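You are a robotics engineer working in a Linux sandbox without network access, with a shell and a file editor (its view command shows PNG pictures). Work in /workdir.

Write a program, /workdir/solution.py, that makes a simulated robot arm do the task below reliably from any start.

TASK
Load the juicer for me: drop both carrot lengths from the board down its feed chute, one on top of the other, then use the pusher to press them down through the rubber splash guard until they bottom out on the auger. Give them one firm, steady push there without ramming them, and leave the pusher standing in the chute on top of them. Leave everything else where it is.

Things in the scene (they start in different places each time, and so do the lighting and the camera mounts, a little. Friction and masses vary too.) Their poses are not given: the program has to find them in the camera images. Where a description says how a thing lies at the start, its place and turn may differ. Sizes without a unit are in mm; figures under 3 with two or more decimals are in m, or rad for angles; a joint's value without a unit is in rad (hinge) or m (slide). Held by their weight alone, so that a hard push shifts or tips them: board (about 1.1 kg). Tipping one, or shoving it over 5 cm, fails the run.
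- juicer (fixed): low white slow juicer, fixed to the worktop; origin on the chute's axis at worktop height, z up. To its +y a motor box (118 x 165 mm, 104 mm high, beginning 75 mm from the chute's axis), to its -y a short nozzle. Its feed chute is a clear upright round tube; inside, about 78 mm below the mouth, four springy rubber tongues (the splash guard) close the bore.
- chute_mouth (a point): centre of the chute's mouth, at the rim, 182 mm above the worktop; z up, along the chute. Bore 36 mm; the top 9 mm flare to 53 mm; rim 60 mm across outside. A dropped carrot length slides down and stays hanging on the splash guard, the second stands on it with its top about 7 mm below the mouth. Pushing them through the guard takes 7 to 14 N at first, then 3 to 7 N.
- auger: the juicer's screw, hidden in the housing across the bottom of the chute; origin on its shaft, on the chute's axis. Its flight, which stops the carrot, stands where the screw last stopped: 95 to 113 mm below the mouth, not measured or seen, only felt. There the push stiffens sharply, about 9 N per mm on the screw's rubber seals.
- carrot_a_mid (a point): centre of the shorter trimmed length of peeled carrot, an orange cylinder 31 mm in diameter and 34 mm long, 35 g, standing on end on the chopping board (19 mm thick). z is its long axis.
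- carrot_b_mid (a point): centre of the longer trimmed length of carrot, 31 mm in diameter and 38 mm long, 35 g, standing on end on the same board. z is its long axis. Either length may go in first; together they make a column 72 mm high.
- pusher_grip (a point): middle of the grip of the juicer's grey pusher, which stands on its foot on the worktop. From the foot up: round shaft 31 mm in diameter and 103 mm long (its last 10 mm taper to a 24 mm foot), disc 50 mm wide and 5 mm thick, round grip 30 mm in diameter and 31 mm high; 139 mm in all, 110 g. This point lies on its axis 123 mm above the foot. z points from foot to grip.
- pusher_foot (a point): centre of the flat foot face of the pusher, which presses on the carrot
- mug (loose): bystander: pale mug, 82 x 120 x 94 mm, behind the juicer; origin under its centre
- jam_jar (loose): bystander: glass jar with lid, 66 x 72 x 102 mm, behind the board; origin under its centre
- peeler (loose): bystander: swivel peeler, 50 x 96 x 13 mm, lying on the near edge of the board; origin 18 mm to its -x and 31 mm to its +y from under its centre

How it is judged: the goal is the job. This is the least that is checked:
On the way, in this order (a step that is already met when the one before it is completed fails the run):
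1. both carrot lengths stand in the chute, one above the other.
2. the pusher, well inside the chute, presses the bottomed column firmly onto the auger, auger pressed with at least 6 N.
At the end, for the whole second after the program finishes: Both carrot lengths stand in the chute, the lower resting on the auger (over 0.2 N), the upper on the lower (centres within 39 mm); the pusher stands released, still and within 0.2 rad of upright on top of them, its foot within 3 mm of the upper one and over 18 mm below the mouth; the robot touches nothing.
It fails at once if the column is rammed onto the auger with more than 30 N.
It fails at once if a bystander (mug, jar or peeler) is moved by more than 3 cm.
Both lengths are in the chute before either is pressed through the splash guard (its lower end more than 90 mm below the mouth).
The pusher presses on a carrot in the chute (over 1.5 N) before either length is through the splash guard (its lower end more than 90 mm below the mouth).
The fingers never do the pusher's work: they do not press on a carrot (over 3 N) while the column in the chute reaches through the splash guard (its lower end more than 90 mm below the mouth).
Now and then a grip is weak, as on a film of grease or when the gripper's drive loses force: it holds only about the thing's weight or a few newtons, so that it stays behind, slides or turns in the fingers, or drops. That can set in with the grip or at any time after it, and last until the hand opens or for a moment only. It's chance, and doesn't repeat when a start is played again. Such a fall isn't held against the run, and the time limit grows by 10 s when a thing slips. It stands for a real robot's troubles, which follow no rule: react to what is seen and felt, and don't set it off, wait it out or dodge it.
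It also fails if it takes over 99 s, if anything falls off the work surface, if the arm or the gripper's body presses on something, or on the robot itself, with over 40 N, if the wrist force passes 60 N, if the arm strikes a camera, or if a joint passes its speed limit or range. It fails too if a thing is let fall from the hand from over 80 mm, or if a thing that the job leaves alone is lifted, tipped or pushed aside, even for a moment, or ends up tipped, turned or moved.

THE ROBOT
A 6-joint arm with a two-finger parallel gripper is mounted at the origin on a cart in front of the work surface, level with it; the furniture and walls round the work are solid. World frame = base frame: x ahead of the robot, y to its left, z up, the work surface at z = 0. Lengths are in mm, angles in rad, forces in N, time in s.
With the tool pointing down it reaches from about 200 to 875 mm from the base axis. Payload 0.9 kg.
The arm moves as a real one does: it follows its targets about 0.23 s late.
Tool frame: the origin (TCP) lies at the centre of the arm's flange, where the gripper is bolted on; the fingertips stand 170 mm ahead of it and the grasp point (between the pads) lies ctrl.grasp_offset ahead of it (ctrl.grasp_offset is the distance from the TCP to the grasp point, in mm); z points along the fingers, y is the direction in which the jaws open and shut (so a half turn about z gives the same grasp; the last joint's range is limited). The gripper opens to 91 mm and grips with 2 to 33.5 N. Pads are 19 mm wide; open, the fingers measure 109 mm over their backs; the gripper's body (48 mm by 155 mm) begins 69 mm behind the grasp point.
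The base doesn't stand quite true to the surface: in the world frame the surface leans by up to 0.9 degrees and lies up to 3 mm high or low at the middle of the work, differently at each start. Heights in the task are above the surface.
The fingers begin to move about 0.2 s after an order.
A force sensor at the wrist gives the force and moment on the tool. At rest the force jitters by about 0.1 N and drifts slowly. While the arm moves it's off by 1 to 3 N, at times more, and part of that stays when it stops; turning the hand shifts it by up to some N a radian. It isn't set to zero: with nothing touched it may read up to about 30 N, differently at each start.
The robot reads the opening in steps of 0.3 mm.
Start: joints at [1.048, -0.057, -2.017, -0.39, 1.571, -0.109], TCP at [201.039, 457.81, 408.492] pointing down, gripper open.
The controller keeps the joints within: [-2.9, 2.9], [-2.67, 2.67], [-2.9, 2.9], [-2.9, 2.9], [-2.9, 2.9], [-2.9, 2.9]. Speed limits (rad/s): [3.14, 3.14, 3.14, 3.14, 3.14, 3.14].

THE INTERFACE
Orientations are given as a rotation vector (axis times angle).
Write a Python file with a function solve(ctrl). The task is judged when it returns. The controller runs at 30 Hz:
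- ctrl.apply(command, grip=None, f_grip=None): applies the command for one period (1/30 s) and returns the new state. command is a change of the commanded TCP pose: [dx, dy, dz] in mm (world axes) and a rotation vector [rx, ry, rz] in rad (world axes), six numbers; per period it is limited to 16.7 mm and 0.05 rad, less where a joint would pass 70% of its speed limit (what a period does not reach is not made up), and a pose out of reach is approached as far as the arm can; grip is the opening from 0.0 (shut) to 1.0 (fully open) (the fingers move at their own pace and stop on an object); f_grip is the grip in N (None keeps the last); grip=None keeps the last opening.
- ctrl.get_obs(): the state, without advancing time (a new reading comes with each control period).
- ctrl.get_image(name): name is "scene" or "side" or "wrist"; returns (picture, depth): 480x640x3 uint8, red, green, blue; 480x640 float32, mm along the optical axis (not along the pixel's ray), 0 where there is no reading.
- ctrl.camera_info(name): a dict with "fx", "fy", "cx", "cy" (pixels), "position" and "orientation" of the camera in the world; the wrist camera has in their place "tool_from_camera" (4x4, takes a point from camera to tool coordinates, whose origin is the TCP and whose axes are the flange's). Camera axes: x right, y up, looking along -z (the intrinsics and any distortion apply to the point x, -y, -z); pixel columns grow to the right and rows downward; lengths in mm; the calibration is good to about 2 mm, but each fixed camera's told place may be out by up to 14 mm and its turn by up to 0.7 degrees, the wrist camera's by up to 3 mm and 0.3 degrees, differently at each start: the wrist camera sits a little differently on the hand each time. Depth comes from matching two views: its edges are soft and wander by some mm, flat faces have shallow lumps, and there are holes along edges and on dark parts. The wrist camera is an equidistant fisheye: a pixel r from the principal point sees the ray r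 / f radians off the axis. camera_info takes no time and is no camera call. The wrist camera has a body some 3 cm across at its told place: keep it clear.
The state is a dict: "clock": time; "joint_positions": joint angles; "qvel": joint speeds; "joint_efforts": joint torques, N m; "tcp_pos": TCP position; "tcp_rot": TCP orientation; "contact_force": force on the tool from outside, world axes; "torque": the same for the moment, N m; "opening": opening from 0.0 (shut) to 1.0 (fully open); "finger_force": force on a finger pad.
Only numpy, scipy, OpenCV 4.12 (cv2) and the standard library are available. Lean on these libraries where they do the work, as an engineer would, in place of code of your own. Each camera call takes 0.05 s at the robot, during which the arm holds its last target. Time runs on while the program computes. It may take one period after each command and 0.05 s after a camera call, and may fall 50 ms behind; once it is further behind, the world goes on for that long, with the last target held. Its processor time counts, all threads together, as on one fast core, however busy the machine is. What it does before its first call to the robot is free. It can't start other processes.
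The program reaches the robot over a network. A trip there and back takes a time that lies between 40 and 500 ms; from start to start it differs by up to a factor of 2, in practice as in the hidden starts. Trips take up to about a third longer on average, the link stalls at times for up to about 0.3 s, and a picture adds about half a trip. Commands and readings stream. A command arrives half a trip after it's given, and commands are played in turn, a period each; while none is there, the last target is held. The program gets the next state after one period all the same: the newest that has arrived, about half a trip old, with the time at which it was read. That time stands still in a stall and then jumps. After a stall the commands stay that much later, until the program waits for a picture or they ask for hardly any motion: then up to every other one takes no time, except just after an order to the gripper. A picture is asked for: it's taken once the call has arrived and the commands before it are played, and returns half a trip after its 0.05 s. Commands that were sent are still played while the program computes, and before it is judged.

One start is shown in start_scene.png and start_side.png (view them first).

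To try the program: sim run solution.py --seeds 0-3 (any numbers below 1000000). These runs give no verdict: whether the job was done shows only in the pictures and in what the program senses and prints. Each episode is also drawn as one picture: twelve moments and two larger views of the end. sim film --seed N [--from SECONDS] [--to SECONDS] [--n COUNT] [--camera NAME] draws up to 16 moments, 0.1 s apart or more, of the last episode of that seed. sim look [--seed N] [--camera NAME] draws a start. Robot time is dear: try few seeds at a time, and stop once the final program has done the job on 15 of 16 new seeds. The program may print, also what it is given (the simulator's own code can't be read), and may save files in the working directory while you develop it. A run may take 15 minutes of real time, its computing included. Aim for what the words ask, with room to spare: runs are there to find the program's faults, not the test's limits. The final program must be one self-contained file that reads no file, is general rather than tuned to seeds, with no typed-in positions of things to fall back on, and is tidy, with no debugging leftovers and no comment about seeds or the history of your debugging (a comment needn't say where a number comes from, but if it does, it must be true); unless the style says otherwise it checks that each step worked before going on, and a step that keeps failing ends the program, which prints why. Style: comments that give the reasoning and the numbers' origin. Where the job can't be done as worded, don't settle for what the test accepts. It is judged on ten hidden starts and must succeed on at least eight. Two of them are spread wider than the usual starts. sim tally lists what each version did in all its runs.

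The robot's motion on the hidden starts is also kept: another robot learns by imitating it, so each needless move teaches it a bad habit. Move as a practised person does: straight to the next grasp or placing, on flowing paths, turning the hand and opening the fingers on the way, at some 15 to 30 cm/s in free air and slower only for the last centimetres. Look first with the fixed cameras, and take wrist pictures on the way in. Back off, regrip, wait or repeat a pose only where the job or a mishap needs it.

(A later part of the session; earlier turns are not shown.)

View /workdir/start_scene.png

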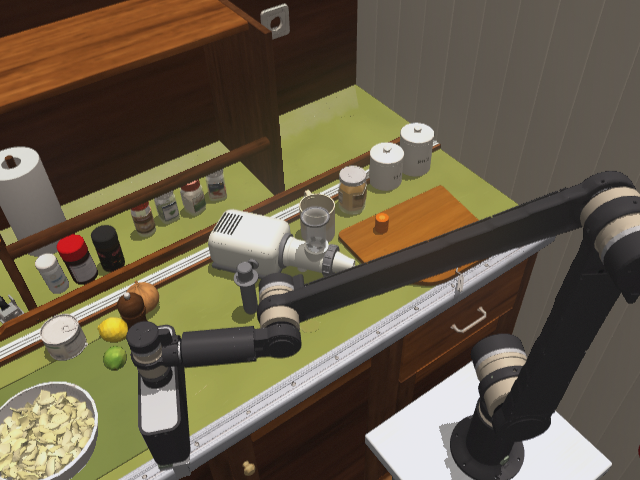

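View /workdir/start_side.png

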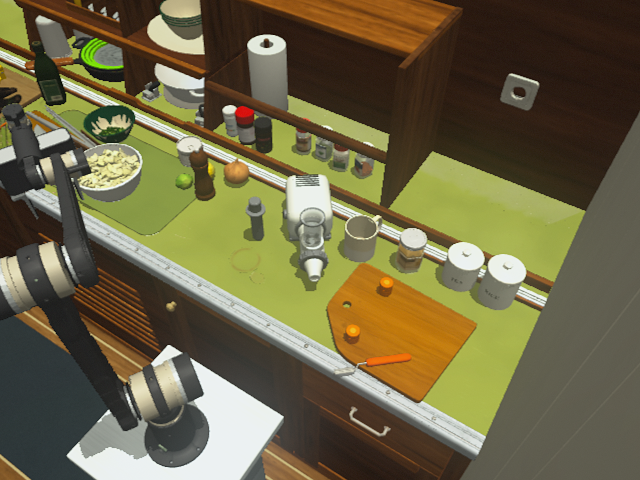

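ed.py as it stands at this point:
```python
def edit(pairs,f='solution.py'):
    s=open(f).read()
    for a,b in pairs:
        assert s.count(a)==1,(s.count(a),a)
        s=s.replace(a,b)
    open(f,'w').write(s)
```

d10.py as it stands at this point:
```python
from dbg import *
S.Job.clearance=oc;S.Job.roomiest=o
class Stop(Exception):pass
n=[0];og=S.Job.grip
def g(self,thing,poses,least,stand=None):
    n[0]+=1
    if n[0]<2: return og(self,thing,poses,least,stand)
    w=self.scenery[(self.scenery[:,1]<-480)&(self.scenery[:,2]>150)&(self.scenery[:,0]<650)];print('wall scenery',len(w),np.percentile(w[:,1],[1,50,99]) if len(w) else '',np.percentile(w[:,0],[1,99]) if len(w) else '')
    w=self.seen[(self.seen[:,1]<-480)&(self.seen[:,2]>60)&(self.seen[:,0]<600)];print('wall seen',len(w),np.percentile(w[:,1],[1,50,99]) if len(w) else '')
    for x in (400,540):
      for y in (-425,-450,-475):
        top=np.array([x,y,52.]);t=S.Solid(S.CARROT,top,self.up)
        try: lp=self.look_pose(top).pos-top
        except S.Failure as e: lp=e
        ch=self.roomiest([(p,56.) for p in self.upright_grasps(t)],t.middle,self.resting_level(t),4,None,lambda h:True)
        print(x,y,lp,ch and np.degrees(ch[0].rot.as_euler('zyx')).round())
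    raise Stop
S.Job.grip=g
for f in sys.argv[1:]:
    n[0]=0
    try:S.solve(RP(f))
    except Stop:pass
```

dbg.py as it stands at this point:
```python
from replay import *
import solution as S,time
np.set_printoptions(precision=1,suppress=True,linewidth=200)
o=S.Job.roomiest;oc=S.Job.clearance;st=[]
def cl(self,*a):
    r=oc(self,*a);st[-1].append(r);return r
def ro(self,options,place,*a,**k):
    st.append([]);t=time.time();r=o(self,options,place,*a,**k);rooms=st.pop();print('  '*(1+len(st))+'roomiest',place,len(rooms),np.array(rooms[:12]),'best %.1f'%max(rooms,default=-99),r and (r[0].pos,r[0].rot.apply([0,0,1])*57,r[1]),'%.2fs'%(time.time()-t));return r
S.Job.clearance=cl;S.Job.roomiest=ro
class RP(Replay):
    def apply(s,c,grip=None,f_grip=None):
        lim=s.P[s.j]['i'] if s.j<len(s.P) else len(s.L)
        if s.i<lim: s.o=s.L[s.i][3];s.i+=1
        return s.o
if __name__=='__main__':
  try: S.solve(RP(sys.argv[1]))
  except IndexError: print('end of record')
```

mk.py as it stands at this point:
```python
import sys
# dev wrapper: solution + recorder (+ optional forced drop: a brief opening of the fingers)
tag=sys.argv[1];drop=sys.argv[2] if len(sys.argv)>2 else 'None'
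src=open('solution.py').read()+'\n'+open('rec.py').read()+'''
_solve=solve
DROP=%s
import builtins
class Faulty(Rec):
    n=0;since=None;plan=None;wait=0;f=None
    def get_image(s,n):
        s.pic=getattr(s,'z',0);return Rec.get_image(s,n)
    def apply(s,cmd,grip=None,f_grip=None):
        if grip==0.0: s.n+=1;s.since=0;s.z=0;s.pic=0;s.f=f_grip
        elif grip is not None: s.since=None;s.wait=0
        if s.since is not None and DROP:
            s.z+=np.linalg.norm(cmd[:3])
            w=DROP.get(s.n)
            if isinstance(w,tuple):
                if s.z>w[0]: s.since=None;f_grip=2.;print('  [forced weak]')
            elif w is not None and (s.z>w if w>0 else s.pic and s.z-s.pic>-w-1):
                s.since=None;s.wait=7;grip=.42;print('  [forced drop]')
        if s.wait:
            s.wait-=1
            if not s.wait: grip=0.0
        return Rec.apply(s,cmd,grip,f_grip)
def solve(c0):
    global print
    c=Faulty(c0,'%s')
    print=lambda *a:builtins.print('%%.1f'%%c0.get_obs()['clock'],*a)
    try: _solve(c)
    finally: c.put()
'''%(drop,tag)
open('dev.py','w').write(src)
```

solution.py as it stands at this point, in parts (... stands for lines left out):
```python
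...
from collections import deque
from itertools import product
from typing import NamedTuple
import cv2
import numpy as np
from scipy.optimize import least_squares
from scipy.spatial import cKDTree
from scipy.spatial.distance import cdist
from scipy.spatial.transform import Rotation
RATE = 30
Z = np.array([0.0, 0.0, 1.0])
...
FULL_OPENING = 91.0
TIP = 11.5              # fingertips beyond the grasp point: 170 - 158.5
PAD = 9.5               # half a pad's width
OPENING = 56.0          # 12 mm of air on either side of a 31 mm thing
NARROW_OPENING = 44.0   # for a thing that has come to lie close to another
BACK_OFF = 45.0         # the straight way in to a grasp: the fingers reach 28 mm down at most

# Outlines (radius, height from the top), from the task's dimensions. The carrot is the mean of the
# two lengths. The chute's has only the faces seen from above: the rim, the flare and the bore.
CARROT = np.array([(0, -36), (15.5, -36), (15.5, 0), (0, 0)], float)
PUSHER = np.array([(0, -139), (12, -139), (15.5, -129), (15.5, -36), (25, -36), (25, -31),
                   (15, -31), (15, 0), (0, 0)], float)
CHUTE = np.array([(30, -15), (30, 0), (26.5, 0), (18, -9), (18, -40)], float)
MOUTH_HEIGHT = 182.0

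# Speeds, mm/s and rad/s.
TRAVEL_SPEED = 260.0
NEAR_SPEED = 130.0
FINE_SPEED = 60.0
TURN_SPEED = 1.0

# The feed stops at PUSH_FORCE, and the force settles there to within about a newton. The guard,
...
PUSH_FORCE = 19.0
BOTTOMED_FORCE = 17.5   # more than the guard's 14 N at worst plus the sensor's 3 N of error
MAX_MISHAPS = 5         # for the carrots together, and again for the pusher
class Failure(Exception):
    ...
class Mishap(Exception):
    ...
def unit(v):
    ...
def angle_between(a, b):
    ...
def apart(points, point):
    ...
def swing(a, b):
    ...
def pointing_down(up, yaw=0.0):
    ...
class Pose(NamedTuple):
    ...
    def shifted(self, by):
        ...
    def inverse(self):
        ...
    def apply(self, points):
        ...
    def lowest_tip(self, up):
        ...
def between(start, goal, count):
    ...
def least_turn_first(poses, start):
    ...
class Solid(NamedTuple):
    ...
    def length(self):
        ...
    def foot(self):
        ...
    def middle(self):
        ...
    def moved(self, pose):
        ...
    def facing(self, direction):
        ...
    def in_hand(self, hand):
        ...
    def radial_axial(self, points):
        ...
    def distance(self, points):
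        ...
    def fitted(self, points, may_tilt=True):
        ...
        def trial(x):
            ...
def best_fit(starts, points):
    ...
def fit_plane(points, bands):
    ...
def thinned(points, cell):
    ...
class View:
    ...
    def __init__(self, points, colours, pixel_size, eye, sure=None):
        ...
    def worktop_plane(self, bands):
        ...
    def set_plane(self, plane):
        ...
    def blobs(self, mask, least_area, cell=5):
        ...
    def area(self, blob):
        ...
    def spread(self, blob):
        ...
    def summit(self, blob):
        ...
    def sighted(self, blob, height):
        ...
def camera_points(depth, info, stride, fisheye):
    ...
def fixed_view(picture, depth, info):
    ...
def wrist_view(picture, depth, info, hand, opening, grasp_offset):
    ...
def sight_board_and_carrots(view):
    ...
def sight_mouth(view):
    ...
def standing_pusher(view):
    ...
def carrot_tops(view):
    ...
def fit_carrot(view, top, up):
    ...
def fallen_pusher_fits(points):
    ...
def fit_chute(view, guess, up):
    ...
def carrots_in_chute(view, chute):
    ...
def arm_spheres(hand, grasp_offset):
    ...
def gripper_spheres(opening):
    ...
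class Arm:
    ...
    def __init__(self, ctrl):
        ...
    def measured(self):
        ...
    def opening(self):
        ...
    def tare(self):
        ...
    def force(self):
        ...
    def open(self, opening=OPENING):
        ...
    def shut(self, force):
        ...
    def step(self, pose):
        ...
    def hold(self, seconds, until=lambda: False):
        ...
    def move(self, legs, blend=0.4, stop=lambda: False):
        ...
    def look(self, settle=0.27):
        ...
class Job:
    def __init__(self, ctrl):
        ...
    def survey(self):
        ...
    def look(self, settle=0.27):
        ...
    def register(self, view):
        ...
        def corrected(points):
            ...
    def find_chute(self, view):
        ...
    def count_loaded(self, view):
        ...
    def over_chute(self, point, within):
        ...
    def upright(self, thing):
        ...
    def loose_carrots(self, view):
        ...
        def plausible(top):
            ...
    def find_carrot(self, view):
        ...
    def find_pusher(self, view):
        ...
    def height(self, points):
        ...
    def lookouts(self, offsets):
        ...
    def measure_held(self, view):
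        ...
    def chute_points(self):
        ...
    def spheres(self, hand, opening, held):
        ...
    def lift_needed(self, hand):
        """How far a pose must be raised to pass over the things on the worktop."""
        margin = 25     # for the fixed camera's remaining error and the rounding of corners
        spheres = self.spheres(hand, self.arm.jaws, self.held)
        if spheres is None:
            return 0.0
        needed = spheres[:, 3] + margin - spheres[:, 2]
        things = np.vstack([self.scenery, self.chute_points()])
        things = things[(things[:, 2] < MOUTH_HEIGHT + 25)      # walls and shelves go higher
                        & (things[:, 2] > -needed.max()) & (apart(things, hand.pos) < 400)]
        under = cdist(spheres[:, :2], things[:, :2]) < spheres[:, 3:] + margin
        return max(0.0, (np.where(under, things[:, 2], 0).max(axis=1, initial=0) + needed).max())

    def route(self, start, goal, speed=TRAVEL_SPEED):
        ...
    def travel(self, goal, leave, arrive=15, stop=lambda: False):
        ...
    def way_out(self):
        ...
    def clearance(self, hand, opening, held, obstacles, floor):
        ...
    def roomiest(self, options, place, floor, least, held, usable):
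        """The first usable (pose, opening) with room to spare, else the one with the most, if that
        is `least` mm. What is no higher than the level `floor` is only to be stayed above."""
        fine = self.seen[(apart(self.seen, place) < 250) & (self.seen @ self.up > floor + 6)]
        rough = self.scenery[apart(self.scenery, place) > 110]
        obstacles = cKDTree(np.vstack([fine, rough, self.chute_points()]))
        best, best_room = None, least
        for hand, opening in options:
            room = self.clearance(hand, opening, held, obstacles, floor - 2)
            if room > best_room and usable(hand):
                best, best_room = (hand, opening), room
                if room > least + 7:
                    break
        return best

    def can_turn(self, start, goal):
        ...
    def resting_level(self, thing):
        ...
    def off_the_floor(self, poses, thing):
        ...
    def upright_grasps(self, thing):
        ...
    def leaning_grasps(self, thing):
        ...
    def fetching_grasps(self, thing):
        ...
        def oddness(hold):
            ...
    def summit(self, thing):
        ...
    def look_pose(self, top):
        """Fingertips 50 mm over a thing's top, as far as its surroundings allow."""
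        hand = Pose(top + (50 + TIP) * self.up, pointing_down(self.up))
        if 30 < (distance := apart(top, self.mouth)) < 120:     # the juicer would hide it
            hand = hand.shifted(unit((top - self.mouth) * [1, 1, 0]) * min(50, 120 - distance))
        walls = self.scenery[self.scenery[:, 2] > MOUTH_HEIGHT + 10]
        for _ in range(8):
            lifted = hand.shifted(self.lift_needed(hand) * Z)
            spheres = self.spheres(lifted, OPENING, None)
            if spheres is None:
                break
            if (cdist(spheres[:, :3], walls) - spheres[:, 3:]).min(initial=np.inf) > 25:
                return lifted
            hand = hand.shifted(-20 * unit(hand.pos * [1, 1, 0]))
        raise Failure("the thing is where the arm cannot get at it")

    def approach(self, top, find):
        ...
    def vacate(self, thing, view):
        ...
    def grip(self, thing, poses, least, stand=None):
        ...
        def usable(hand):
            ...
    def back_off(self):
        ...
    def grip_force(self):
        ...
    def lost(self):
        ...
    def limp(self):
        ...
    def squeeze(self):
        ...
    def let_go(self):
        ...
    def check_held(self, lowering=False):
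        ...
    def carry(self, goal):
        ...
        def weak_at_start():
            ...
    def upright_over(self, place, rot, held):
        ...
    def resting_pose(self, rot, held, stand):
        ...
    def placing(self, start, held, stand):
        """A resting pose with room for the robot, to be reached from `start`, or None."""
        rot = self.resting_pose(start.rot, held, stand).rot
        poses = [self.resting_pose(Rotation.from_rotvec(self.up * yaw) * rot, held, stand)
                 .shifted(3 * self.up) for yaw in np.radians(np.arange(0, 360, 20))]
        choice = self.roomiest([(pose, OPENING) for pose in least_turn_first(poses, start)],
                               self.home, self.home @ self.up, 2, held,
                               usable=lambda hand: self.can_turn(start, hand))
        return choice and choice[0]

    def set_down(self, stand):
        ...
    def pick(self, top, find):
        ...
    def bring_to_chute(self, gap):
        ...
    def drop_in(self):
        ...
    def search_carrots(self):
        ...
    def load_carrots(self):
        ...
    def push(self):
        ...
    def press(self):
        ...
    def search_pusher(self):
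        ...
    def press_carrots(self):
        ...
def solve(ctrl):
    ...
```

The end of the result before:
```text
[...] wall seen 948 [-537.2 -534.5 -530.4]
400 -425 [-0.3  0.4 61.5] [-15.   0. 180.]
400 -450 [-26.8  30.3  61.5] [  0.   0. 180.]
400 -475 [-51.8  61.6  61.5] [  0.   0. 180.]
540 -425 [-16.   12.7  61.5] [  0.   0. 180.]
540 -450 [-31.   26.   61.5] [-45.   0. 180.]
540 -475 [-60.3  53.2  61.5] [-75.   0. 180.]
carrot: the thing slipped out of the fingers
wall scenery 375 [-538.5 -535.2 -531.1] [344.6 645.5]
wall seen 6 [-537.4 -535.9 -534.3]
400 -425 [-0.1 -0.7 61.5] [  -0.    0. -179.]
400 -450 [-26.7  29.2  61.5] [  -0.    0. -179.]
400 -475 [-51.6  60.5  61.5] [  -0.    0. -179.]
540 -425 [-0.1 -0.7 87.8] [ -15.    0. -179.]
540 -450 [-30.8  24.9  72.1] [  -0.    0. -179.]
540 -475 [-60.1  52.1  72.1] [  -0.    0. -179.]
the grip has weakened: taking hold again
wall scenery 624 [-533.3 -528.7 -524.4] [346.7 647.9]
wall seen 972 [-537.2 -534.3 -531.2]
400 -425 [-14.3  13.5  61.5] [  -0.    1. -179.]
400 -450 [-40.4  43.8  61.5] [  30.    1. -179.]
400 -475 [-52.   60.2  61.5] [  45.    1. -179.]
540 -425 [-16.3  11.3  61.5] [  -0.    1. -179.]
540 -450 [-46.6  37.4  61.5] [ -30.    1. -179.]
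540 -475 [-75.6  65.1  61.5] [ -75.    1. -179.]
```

```bash
cd /workdir && python3 - <<'E'
from ed import edit
edit([('''MOUTH_HEIGHT = 182.0
''','''MOUTH_HEIGHT = 182.0
WALL_HEIGHT = MOUTH_HEIGHT + 25     # higher than this are walls and shelves: no passing over them
'''),
('''        things = things[(things[:, 2] < MOUTH_HEIGHT + 25)      # walls and shelves go higher
                        & (things[:, 2] > -needed.max()) & (apart(things, hand.pos) < 400)]
''','''        things = things[(things[:, 2] < WALL_HEIGHT) & (things[:, 2] > -needed.max())
                        & (apart(things, hand.pos) < 400)]
'''),
('''        rough = self.scenery[apart(self.scenery, place) > 110]
''','''        # Close by, the wrist camera's points are the better ones, but it does not see high up.
        rough = self.scenery[(apart(self.scenery, place) > 110) | (self.scenery[:, 2] > WALL_HEIGHT)]
'''),
('''self.scenery[self.scenery[:, 2] > MOUTH_HEIGHT + 10]''','''self.scenery[self.scenery[:, 2] > WALL_HEIGHT]''')])
edit([('''        rough = self.scenery[(apart(self.scenery, place) > 110) | (self.scenery[:, 2] > WALL_HEIGHT)]
''','''        rough = self.scenery[(apart(self.scenery, place) > 110)
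                             | (self.scenery[:, 2] > WALL_HEIGHT)]
''')])
E
python3 d10.py data/m_223251103.pkl data/l_223018587.pkl | tail -20
for f in data/[h-n]_*.pkl; do echo $f $(python3 dbg.py $f | grep -v "^    " | sed -E 's/.*best (\S+) .*/\1/' | tr '\n' '|' | cut -c1-260); done
```

```text
wall scenery 594 [-534.7 -530.8 -528. ] [330.1 644. ]
wall seen 948 [-537.2 -534.5 -530.4]
400 -425 [-0.3  0.4 61.5] [-15.   0. 180.]
400 -450 [-26.8  30.3  61.5] [-45.   0. 180.]
400 -475 [-51.8  61.6  61.5] None
540 -425 [-16.   12.7  61.5] [  0.   0. 180.]
540 -450 [-31.   26.   61.5] [-45.   0. 180.]
540 -475 [-60.3  53.2  61.5] [-75.   0. 180.]
carrot: the thing slipped out of the fingers
wall scenery 375 [-538.5 -535.2 -531.1] [344.6 645.5]
wall seen 6 [-537.4 -535.9 -534.3]
400 -425 [-0.1 -0.7 61.5] [  -0.    0. -179.]
400 -450 [-26.7  29.2  61.5] [ -45.    0. -179.]
400 -475 [-51.6  60.5  61.5] None
540 -425 [-0.1 -0.7 87.8] [ -15.    0. -179.]
540 -450 [-30.8  24.9  72.1] [ -45.    0. -179.]
540 -475 [-60.1  52.1  72.1] [ -75.    0. -179.]
data/h_222130458.pkl inf|inf|inf|pushed with 18.4 N, foot 40.4 mm under the mouth|pusher left with its foot 36.9 mm under the mouth, leaning 0.02 rad|done: both carrots are down on the auger, with the pusher standing on them|
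data/h_222130483.pkl inf|the grip has weakened: taking hold again|the grip has weakened: taking hold again|inf|inf|pushed with 18.4 N, foot 32.1 mm under the mouth|pusher left with its foot 29.1 mm under the mouth, leaning 0.02 rad|done: both carrots are down on the auger, with th
data/h_222130494.pkl 18.4|inf|inf|pushed with 18.7 N, foot 34.8 mm under the mouth|pusher left with its foot 31.1 mm under the mouth, leaning 0.03 rad|done: both carrots are down on the auger, with the pusher standing on them|
data/h_222130761.pkl inf|inf|53.9|pushed with 18.9 N, foot 38.2 mm under the mouth|pusher left with its foot 35.2 mm under the mouth, leaning 0.02 rad|done: both carrots are down on the auger, with the pusher standing on them|
data/h_222229396.pkl 37.4|inf|inf|pushed with 18.8 N, foot 32.0 mm under the mouth|pusher left with its foot 29.5 mm under the mouth, leaning 0.02 rad|done: both carrots are down on the auger, with the pusher standing on them|
data/h_222238966.pkl 11.3|inf|inf|the grip has weakened: taking hold again|the grip has weakened: taking hold again|pushed with 18.1 N, foot 47.5 mm under the mouth|pusher left with its foot 38.6 mm under the mouth, leaning 0.04 rad|done: both carrots are down on the auger, with t
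data/h_222252548.pkl 31.6|inf|14.9|pushed with 19.1 N, foot 41.2 mm under the mouth|pusher left with its foot 38.0 mm under the mouth, leaning 0.01 rad|done: both carrots are down on the auger, with the pusher standing on them|
data/h_222256092.pkl 28.1|53.6|15.2|pushed with 19.4 N, foot 35.5 mm under the mouth|pusher left with its foot 32.3 mm under the mouth, leaning 0.01 rad|done: both carrots are down on the auger, with the pusher standing on them|
data/i_222447100.pkl 14.6|carrot: the thing slipped out of the fingers|12.0|37.9|carrot: the carrot is not seen in the chute|4.8|carrot: the fingers did not close on the thing|2.5|carrot: the fingers did not close on the thing|2.6|carrot: the fingers did not close on the thing|5.7
data/i_222447785.pkl inf|carrot: the thing slipped out of the fingers|inf|inf|30.0|the grip has weakened: taking hold again|pushed with 19.2 N, foot 41.5 mm under the mouth|pusher left with its foot 37.1 mm under the mouth, leaning 0.03 rad|done: both carrots are down on the auger
data/j_222609790.pkl 11.9|the grip has weakened: taking hold again|50.6|inf|pushed with 18.7 N, foot 40.5 mm under the mouth|pusher left with its foot 37.7 mm under the mouth, leaning 0.03 rad|done: both carrots are down on the auger, with the pusher standing on them|
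data/j_222610069.pkl 36.5|carrot: the carrot is not seen in the chute|5.6|it has fallen over: standing it up|23.1|carrot: the thing slipped out of the fingers|12.4|inf|pushed with 18.2 N, foot 32.0 mm under the mouth|pusher left with its foot 29.3 mm under the mouth, leaning 0.02
data/k_222862765.pkl 13.6|carrot: the thing slipped out of the fingers|15.1|38.4|carrot: the carrot is not seen in the chute|5.5|it has fallen over: standing it up|2.9|18.4|12.9|pushed with 18.2 N, foot 32.1 mm under the mouth|pusher left with its foot 29.6 mm under the mouth, lea
data/l_223018587.pkl inf|carrot: the thing slipped out of the fingers|25.8|inf|inf|pushed with 18.4 N, foot 37.7 mm under the mouth|pusher left with its foot 35.0 mm under the mouth, leaning 0.01 rad|done: both carrots are down on the auger, with the pusher standing on them|
data/l_223018804.pkl 31.7|carrot: the thing slipped out of the fingers|18.7|it has fallen over: standing it up|26.7|31.5|21.2|inf|pushed with 18.7 N, foot 27.8 mm under the mouth|pusher left with its foot 23.7 mm under the mouth, leaning 0.01 rad|done: both carrots are down on the
data/m_223251103.pkl inf|24.7|inf|pusher: the thing slipped out of the fingers|-inf|27.6|it is in a tight corner: fetching it out|34.6|pusher: the thing slipped out of the fingers|-inf|inf|pusher: the fingers did not close on the thing|-inf|inf|pusher: the fingers did not close on
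data/m_223251295.pkl 48.8|inf|inf|pusher: the thing slipped out of the fingers|-13.9|15.6|it is in a tight corner: fetching it out|9.4|11.2|it has fallen over: standing it up|22.8|inf|pushed with 18.5 N, foot 37.2 mm under the mouth|pusher left with its foot 34.1 mm under the mout
data/n_223473994.pkl 32.5|inf|the grip has weakened: taking hold again|20.6|pushed with 18.7 N, foot 27.8 mm under the mouth|pusher left with its foot 25.7 mm under the mouth, leaning 0.01 rad|done: both carrots are down on the auger, with the pusher standing on them|
```

```bash
cd /workdir && cat > d11.py <<'E'
from dbg import *
S.Job.clearance=oc;S.Job.roomiest=o
class Stop(Exception):pass
og=S.Job.grip
def g(self,thing,poses,least,stand=None):
    if thing.outline is not S.PUSHER or self.upright(thing): return og(self,thing,poses,least,stand)
    print('home',self.home)
    for name,c in (('home',self.home),('370,100',np.array([370,100,self.home[2]])),('400,250',np.array([400,250,self.home[2]]))):
      s='';s2=''
      for h in range(0,360,20):
        a=S.unit(np.array([np.cos(np.radians(h)),np.sin(np.radians(h)),.1]))
        t=S.Solid(S.PUSHER,c+[0,0,21]+69*a,a)
        P=self.leaning_grasps(t)
        s+=' %d'%sum(self.clearance(p,56,None,S.cKDTree([[0,0,-999.]]),self.resting_level(t)-2)>0 for p in P)
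        self.arm.target=S.Pose(c+[0,0,200],S.pointing_down(self.up))
        ch=self.roomiest([(p,op) for op in (56.,44.) for p in P],t.middle,self.resting_level(t),4,None,lambda hand:self.can_turn(self.arm.target,hand) and self.placing(hand,t.in_hand(hand),True) is not None)
        s2+=' '+('y' if ch else '-')
      print('%8s'%name,s);print(' '*8,s2)
    raise Stop
S.Job.grip=g
for f in sys.argv[1:]:
    try:S.solve(RP(f))
    except Stop:pass
E
python3 d11.py data/m_223251103.pkl data/m_223251295.pkl data/g_221873875.pkl data/g_221873958.pkl data/g_221873964.pkl
```

```text
pusher: the thing slipped out of the fingers
home [464.2 304.3  -5.6]
    home  3 3 3 3 3 3 6 6 6 1 0 0 1 6 6 5 3 3
          - - - - - y y y y y - - y y y y - y
 370,100  3 3 3 3 3 5 6 0 0 0 0 0 0 6 4 3 3 3
          - - - y y y y - - - - - - - - - - -
 400,250  3 3 3 3 3 3 6 6 6 0 0 0 0 6 6 4 3 3
          y y - y y y y y y - - - - y - - - -
pusher: the thing slipped out of the fingers
home [367.6 312.8   1.2]
    home  3 3 3 3 3 3 5 6 6 1 0 0 0 4 6 5 3 3
          y - y y y y y y y y - - - y y y y y
 370,100  3 3 3 3 3 5 6 0 0 0 0 0 0 6 4 3 3 3
          - - y y y y y - - - - - - - - - - -
 400,250  3 3 3 3 3 3 6 6 6 0 0 0 0 6 6 4 3 3
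          y y - y y y y y y - - - - y y y - y
pusher: the thing slipped out of the fingers
home [465.9 163.8   1.2]
    home  3 3 3 3 3 5 6 6 1 0 0 0 6 6 5 3 3 3
          - - y y y y y y y - - - - - - - - -
 370,100  3 3 3 3 3 5 6 0 0 0 0 0 0 6 4 3 3 3
          - - - - y y y - - - - - - - - - - -
 400,250  3 3 3 3 3 3 6 6 6 0 0 0 0 6 6 4 3 3
          - - - y y y y y y - - - - y y - - -
pusher: the thing slipped out of the fingers
home [463.7 303.5  -5.6]
    home  3 3 3 3 3 3 6 6 6 1 0 0 1 6 6 5 3 3
          - - - - - y y y y y - - y y y y - y
 370,100  3 3 3 3 3 5 6 0 0 0 0 0 0 6 4 3 3 3
          - - - y y y y - - - - - - - - - - -
 400,250  3 3 3 3 3 3 6 6 6 0 0 0 0 6 6 4 3 3
          y y - y y y y y y - - - - y - - - -
the grip has weakened: taking hold again
the grip has weakened: taking hold again
pusher: the thing slipped out of the fingers
home [369.5 314.    1.3]
    home  3 3 3 3 3 3 5 6 6 1 0 0 0 4 6 5 3 3
          y - y y y y y y y y - - - y y y y y
 370,100  3 3 3 3 3 5 6 0 0 0 0 0 0 6 4 3 3 3
          - - y y y y y - - - - - - - - - - -
 400,250  3 3 3 3 3 3 6 6 6 0 0 0 0 6 6 4 3 3
          y y - y y y y y y - - - - y y y - y
```

```bash
cd /workdir && python3 - <<'E'
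from ed import edit
edit([('''        choice = self.roomiest([(pose, OPENING) for pose in least_turn_first(poses, start)],
                               self.home, self.home @ self.up, 2, held,
                               usable=lambda hand: self.can_turn(start, hand))
''','''        poses = least_turn_first(poses, start)
        if held.outline is PUSHER and not self.upright(held.moved(poses[0])):
            # Laid across the arm's reach, grip to the left, the hand can lean to stand it up.
            poses.sort(key=lambda pose: -pose.rot.apply(held.axis) @ np.cross(Z, self.home))
        choice = self.roomiest([(pose, OPENING) for pose in poses], self.home, self.home @ self.up,
                               2, held, usable=lambda hand: self.can_turn(start, hand))
''')])
E
awk 'length>100{print FILENAME": "FNR": "length}' solution.py
python3 mk.py o "{3:150}" && sim run dev.py --seeds 10-11
```

```text
seed 10: ran (73.31 s, 1.83 s of it while the program computed)
  peaks (forces smoothed over 0.04 s; joint_speed as a share of its limit): {'wrist_N': 18.78, 'joint_speed': 0.42}
  printed:
    /workdir/data/o_223901719.pkl
    24.9   [forced drop]
    26.2 pusher: the thing slipped out of the fingers
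    34.9 it is in a tight corner: fetching it out
    47.5 it has fallen over: standing it up
    58.1 the grip has weakened: taking hold again
    69.2 pushed with 18.7 N, foot 43.9 mm under the mouth
    71.9 pusher left with its foot 39.8 mm under the mouth, leaning 0.03 rad
    71.9 done: both carrots are down on the auger, with the pusher standing on them
seed 11: ran (57.98 s, 0.38 s of it while the program computed)
  peaks (forces smoothed over 0.04 s; joint_speed as a share of its limit): {'wrist_N': 19.3, 'joint_speed': 0.38}
  printed:
    /workdir/data/o_223901662.pkl
    7.2 the grip has weakened: taking hold again
    19.3   [forced drop]
    20.6 carrot: the thing slipped out of the fingers
    25.9 it has fallen over: standing it up
    54.1 pushed with 18.5 N, foot 40.8 mm under the mouth
    56.6 pusher left with its foot 38.4 mm under the mouth, leaning 0.02 rad
    56.6 done: both carrots are down on the auger, with the pusher standing on them
seed 10 drawn, picture: /workdir/pics/film_49_10.png
seed 11 drawn, picture: /workdir/pics/film_49_11.png
2 run
```

```bash
cd /workdir && sim run solution.py --seeds 100-103
```

```text
seed 100: ran (35.73 s, 0.38 s of it while the program computed)
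  peaks (forces smoothed over 0.04 s; joint_speed as a share of its limit): {'wrist_N': 18.49, 'joint_speed': 0.21}
  printed:
    pushed with 17.9 N, foot 25.2 mm under the mouth
    pusher left with its foot 22.9 mm under the mouth, leaning 0.02 rad
    done: both carrots are down on the auger, with the pusher standing on them
seed 101: ran (35.53 s, 0.23 s of it while the program computed)
  peaks (forces smoothed over 0.04 s; joint_speed as a share of its limit): {'wrist_N': 19.1, 'joint_speed': 0.22}
  printed:
    pushed with 18.2 N, foot 34.3 mm under the mouth
    pusher left with its foot 31.8 mm under the mouth, leaning 0.02 rad
    done: both carrots are down on the auger, with the pusher standing on them
seed 102: ran (37.29 s, 0.32 s of it while the program computed)
  peaks (forces smoothed over 0.04 s; joint_speed as a share of its limit): {'wrist_N': 18.43, 'joint_speed': 0.23}
  printed:
    pushed with 18.3 N, foot 31.1 mm under the mouth
    pusher left with its foot 28.4 mm under the mouth, leaning 0.01 rad
    done: both carrots are down on the auger, with the pusher standing on them
seed 103: ran (38.06 s, 0.34 s of it while the program computed)
  peaks (forces smoothed over 0.04 s; joint_speed as a share of its limit): {'wrist_N': 17.68, 'joint_speed': 0.22}
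  printed:
    the grip has weakened: taking hold again
    pushed with 18.1 N, foot 28.1 mm under the mouth
    pusher left with its foot 25.4 mm under the mouth, leaning 0.01 rad
    done: both carrots are down on the auger, with the pusher standing on them
seed 100 drawn, picture: /workdir/pics/film_53_100.png
seed 101 drawn, picture: /workdir/pics/film_53_101.png
seed 102 drawn, picture: /workdir/pics/film_53_102.png
seed 103 drawn, picture: /workdir/pics/film_53_103.png
4 run
```

View /workdir/pics/film_53_100.png

```bash
cd /workdir && sim run solution.py --seeds 104-107
```

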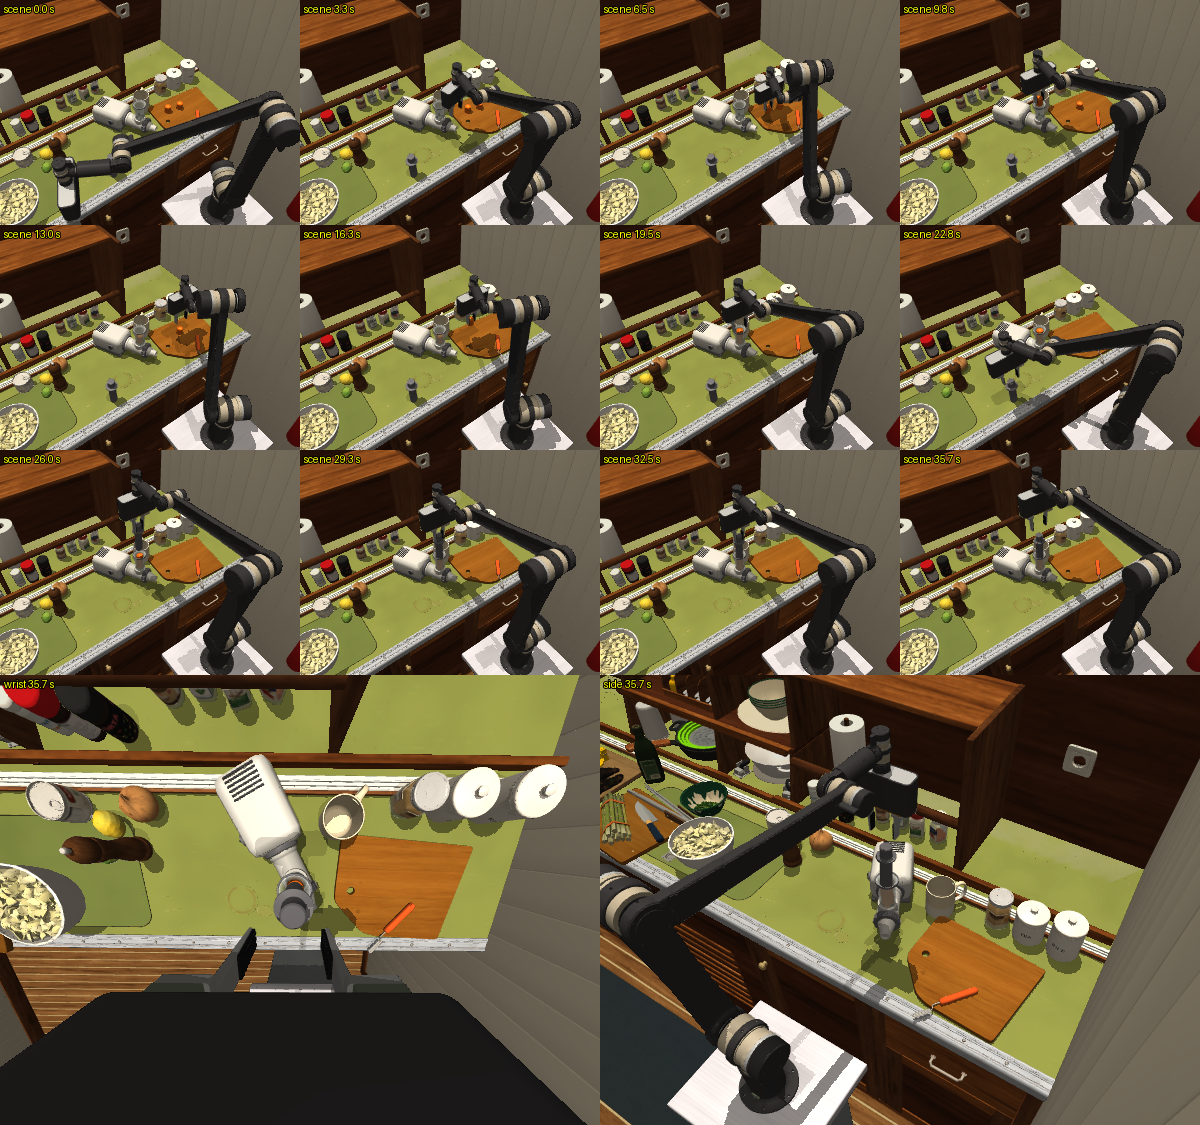

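```text
seed 104: ran (33.66 s, 0.22 s of it while the program computed)
  peaks (forces smoothed over 0.04 s; joint_speed as a share of its limit): {'wrist_N': 18.2, 'joint_speed': 0.22}
  printed:
    pushed with 18.0 N, foot 28.3 mm under the mouth
    pusher left with its foot 25.7 mm under the mouth, leaning 0.01 rad
    done: both carrots are down on the auger, with the pusher standing on them
seed 105: ran (36.83 s, 0.31 s of it while the program computed)
  peaks (forces smoothed over 0.04 s; joint_speed as a share of its limit): {'wrist_N': 17.69, 'joint_speed': 0.21}
  printed:
    pushed with 18.2 N, foot 36.3 mm under the mouth
    pusher left with its foot 34.0 mm under the mouth, leaning 0.03 rad
    done: both carrots are down on the auger, with the pusher standing on them
seed 106: ran (35.07 s, 0.37 s of it while the program computed)
  peaks (forces smoothed over 0.04 s; joint_speed as a share of its limit): {'wrist_N': 17.56, 'joint_speed': 0.24}
  printed:
    pushed with 18.8 N, foot 33.0 mm under the mouth
    pusher left with its foot 30.4 mm under the mouth, leaning 0.02 rad
    done: both carrots are down on the auger, with the pusher standing on them
seed 107: ran (36.44 s, 0.3 s of it while the program computed)
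  peaks (forces smoothed over 0.04 s; joint_speed as a share of its limit): {'wrist_N': 18.31, 'joint_speed': 0.22}
  printed:
    pushed with 18.4 N, foot 34.3 mm under the mouth
    pusher left with its foot 32.2 mm under the mouth, leaning 0.02 rad
    done: both carrots are down on the auger, with the pusher standing on them
seed 104 drawn, picture: /workdir/pics/film_57_104.png
seed 105 drawn, picture: /workdir/pics/film_57_105.png
seed 106 drawn, picture: /workdir/pics/film_57_106.png
seed 107 drawn, picture: /workdir/pics/film_57_107.png
4 run
```

```bash
cd /workdir && sim run solution.py --seeds 108-111 | grep -v peaks
```

```text
seed 108: ran (36.48 s, 0.4 s of it while the program computed)
  printed:
    pushed with 18.6 N, foot 39.7 mm under the mouth
    pusher left with its foot 36.4 mm under the mouth, leaning 0.03 rad
    done: both carrots are down on the auger, with the pusher standing on them
seed 109: ran (35.91 s, 0.33 s of it while the program computed)
  printed:
    pushed with 18.6 N, foot 31.7 mm under the mouth
    pusher left with its foot 29.5 mm under the mouth, leaning 0.01 rad
    done: both carrots are down on the auger, with the pusher standing on them
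seed 110: ran (37.49 s, 0.35 s of it while the program computed)
  printed:
    pushed with 18.3 N, foot 39.0 mm under the mouth
    pusher left with its foot 35.8 mm under the mouth, leaning 0.02 rad
    done: both carrots are down on the auger, with the pusher standing on them
seed 111: ran (37.84 s, 0.29 s of it while the program computed)
  printed:
    pushed with 18.3 N, foot 31.7 mm under the mouth
    pusher left with its foot 28.9 mm under the mouth, leaning 0.01 rad
    done: both carrots are down on the auger, with the pusher standing on them
seed 108 drawn, picture: /workdir/pics/film_61_108.png
seed 109 drawn, picture: /workdir/pics/film_61_109.png
seed 110 drawn, picture: /workdir/pics/film_61_110.png
seed 111 drawn, picture: /workdir/pics/film_61_111.png
4 run
```

```bash
cd /workdir && sim run solution.py --seeds 112-115; sim tally | tail -9
```

```text
seed 112: ran (34.83 s, 0.36 s of it while the program computed)
  peaks (forces smoothed over 0.04 s; joint_speed as a share of its limit): {'wrist_N': 18.49, 'joint_speed': 0.22}
  printed:
    pushed with 18.4 N, foot 31.7 mm under the mouth
    pusher left with its foot 29.2 mm under the mouth, leaning 0.02 rad
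    done: both carrots are down on the auger, with the pusher standing on them
seed 113: ran (36.74 s, 0.34 s of it while the program computed)
  peaks (forces smoothed over 0.04 s; joint_speed as a share of its limit): {'wrist_N': 17.93, 'joint_speed': 0.25}
  printed:
    pushed with 18.3 N, foot 40.5 mm under the mouth
    pusher left with its foot 38.8 mm under the mouth, leaning 0.02 rad
    done: both carrots are down on the auger, with the pusher standing on them
seed 114: ran (34.78 s, 0.35 s of it while the program computed)
  peaks (forces smoothed over 0.04 s; joint_speed as a share of its limit): {'wrist_N': 18.9, 'joint_speed': 0.23}
  printed:
    pushed with 18.8 N, foot 42.6 mm under the mouth
    pusher left with its foot 40.8 mm under the mouth, leaning 0.03 rad
    done: both carrots are down on the auger, with the pusher standing on them
seed 115: ran (35.91 s, 0.47 s of it while the program computed)
  peaks (forces smoothed over 0.04 s; joint_speed as a share of its limit): {'wrist_N': 19.7, 'joint_speed': 0.21}
  printed:
    pushed with 18.8 N, foot 39.9 mm under the mouth
    pusher left with its foot 37.9 mm under the mouth, leaning 0.02 rad
    done: both carrots are down on the auger, with the pusher standing on them
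seed 112 drawn, picture: /workdir/pics/film_65_112.png
seed 113 drawn, picture: /workdir/pics/film_65_113.png
seed 114 drawn, picture: /workdir/pics/film_65_114.png
seed 115 drawn, picture: /workdir/pics/film_65_115.png
4 run
version 9, dev.py: 8 runs, on seeds 13-20; peak wrist force 20 N, highest fall 53 mm, largest shift of a thing to be left alone 0 mm
version 10, dev.py: 2 runs, on seeds 21-22; peak wrist force 20 N, highest fall 45 mm, largest shift of a thing to be left alone 0 mm
version 11, dev.py: 2 runs, on seeds 23-24; peak wrist force 19 N, highest fall 53 mm, largest shift of a thing to be left alone 0 mm
version 12, dev.py: 1 runs, on seeds 21; peak wrist force 21 N, highest fall 41 mm, largest shift of a thing to be left alone 0 mm
version 13, dev.py: 2 runs, on seeds 7-8; peak wrist force 20 N, highest fall 64 mm, largest shift of a thing to be left alone 0 mm
version 14, dev.py: 2 runs, on seeds 11-12; peak wrist force 20 N, highest fall 91 mm, largest shift of a thing to be left alone 0 mm
version 15, dev.py: 1 runs, on seeds 25; peak wrist force 18 N, highest fall 58 mm, largest shift of a thing to be left alone 0 mm
version 16, dev.py: 2 runs, on seeds 10-11; peak wrist force 19 N, highest fall 108 mm, largest shift of a thing to be left alone 0 mm
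version 17, solution.py as it stands: 16 runs, on seeds 100-115; peak wrist force 20 N, highest fall 53 mm, largest shift of a thing to be left alone 0 mm
```

```bash
cd /workdir && python3 - <<'E'
import cv2,glob,numpy as np
ims=[]
for s in range(100,116):
    im=cv2.imread(glob.glob(f'pics/film_*_{s}.png')[0])[780:1080,760:1120].copy()
    im=cv2.resize(im,None,fx=1.25,fy=1.25);cv2.putText(im,str(s),(5,25),0,.8,(0,255,255),2);ims.append(im)
cv2.imwrite('pics/ends.png',np.vstack([np.hstack(ims[i:i+4]) for i in range(0,16,4)]))
E
grep -n -i -E "seed|debug|open\(.*['\"]|pickle|TODO" solution.py; python3 - <<'E'
import ast,re
s=open('/workdir/solution.py').read();t=ast.parse(s)
names=[n.name for n in ast.walk(t) if isinstance(n,(ast.FunctionDef,ast.ClassDef))]+[x.id for n in t.body if isinstance(n,ast.Assign) for x in n.targets]+[a.asname or a.name for n in t.body if isinstance(n,(ast.Import,ast.ImportFrom)) for a in n.names]
print('unused:',[n for n in names if len(re.findall(r'\b'+n+r'\b',s))<2])
E
```

View /workdir/pics/ends.png

```text
unused: ['solve']
```

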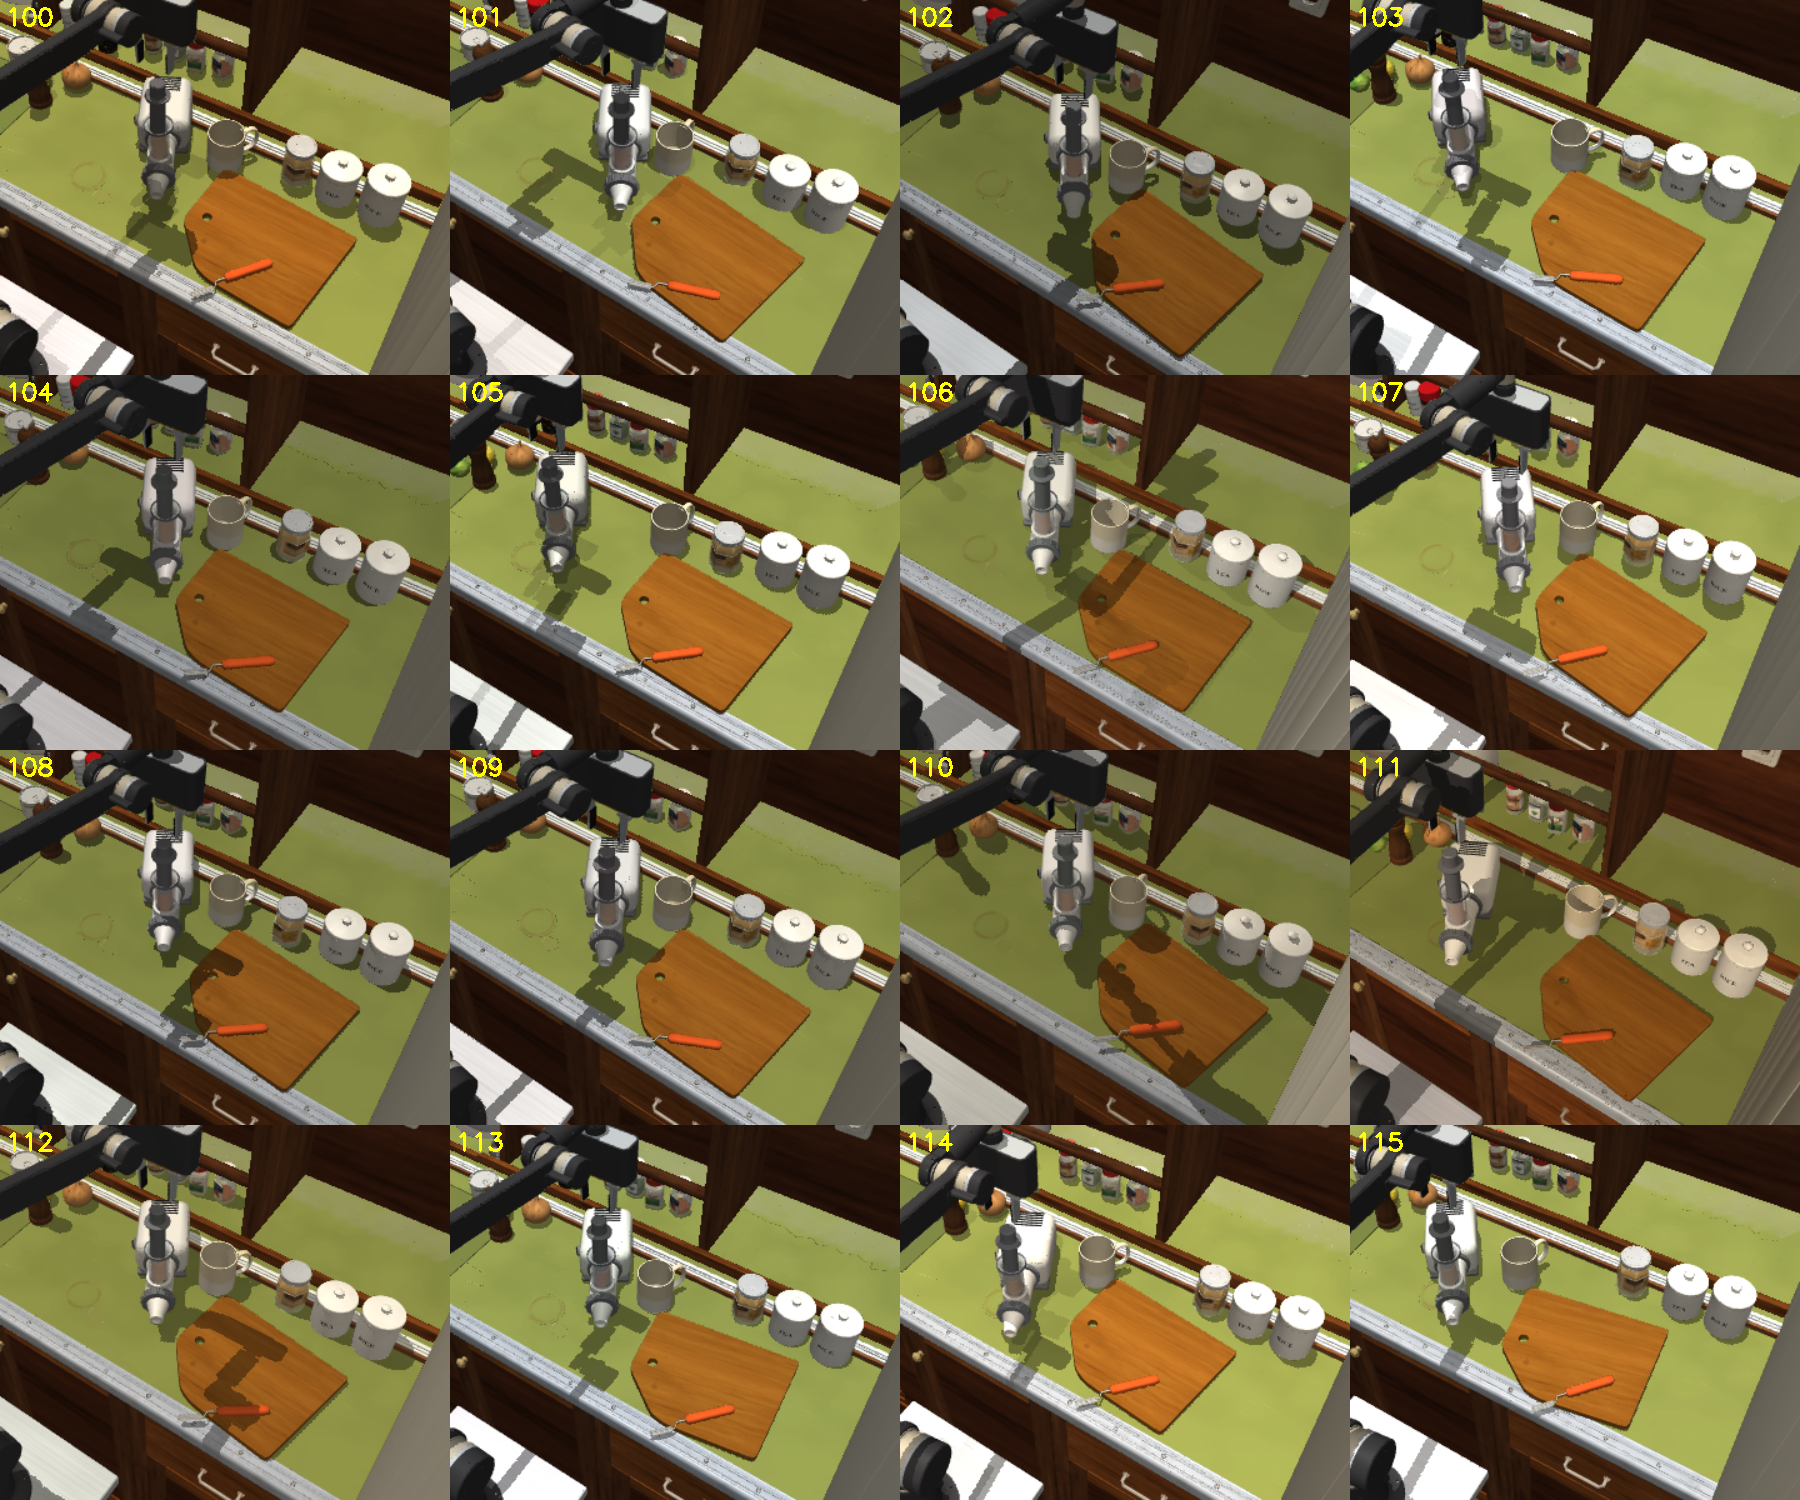

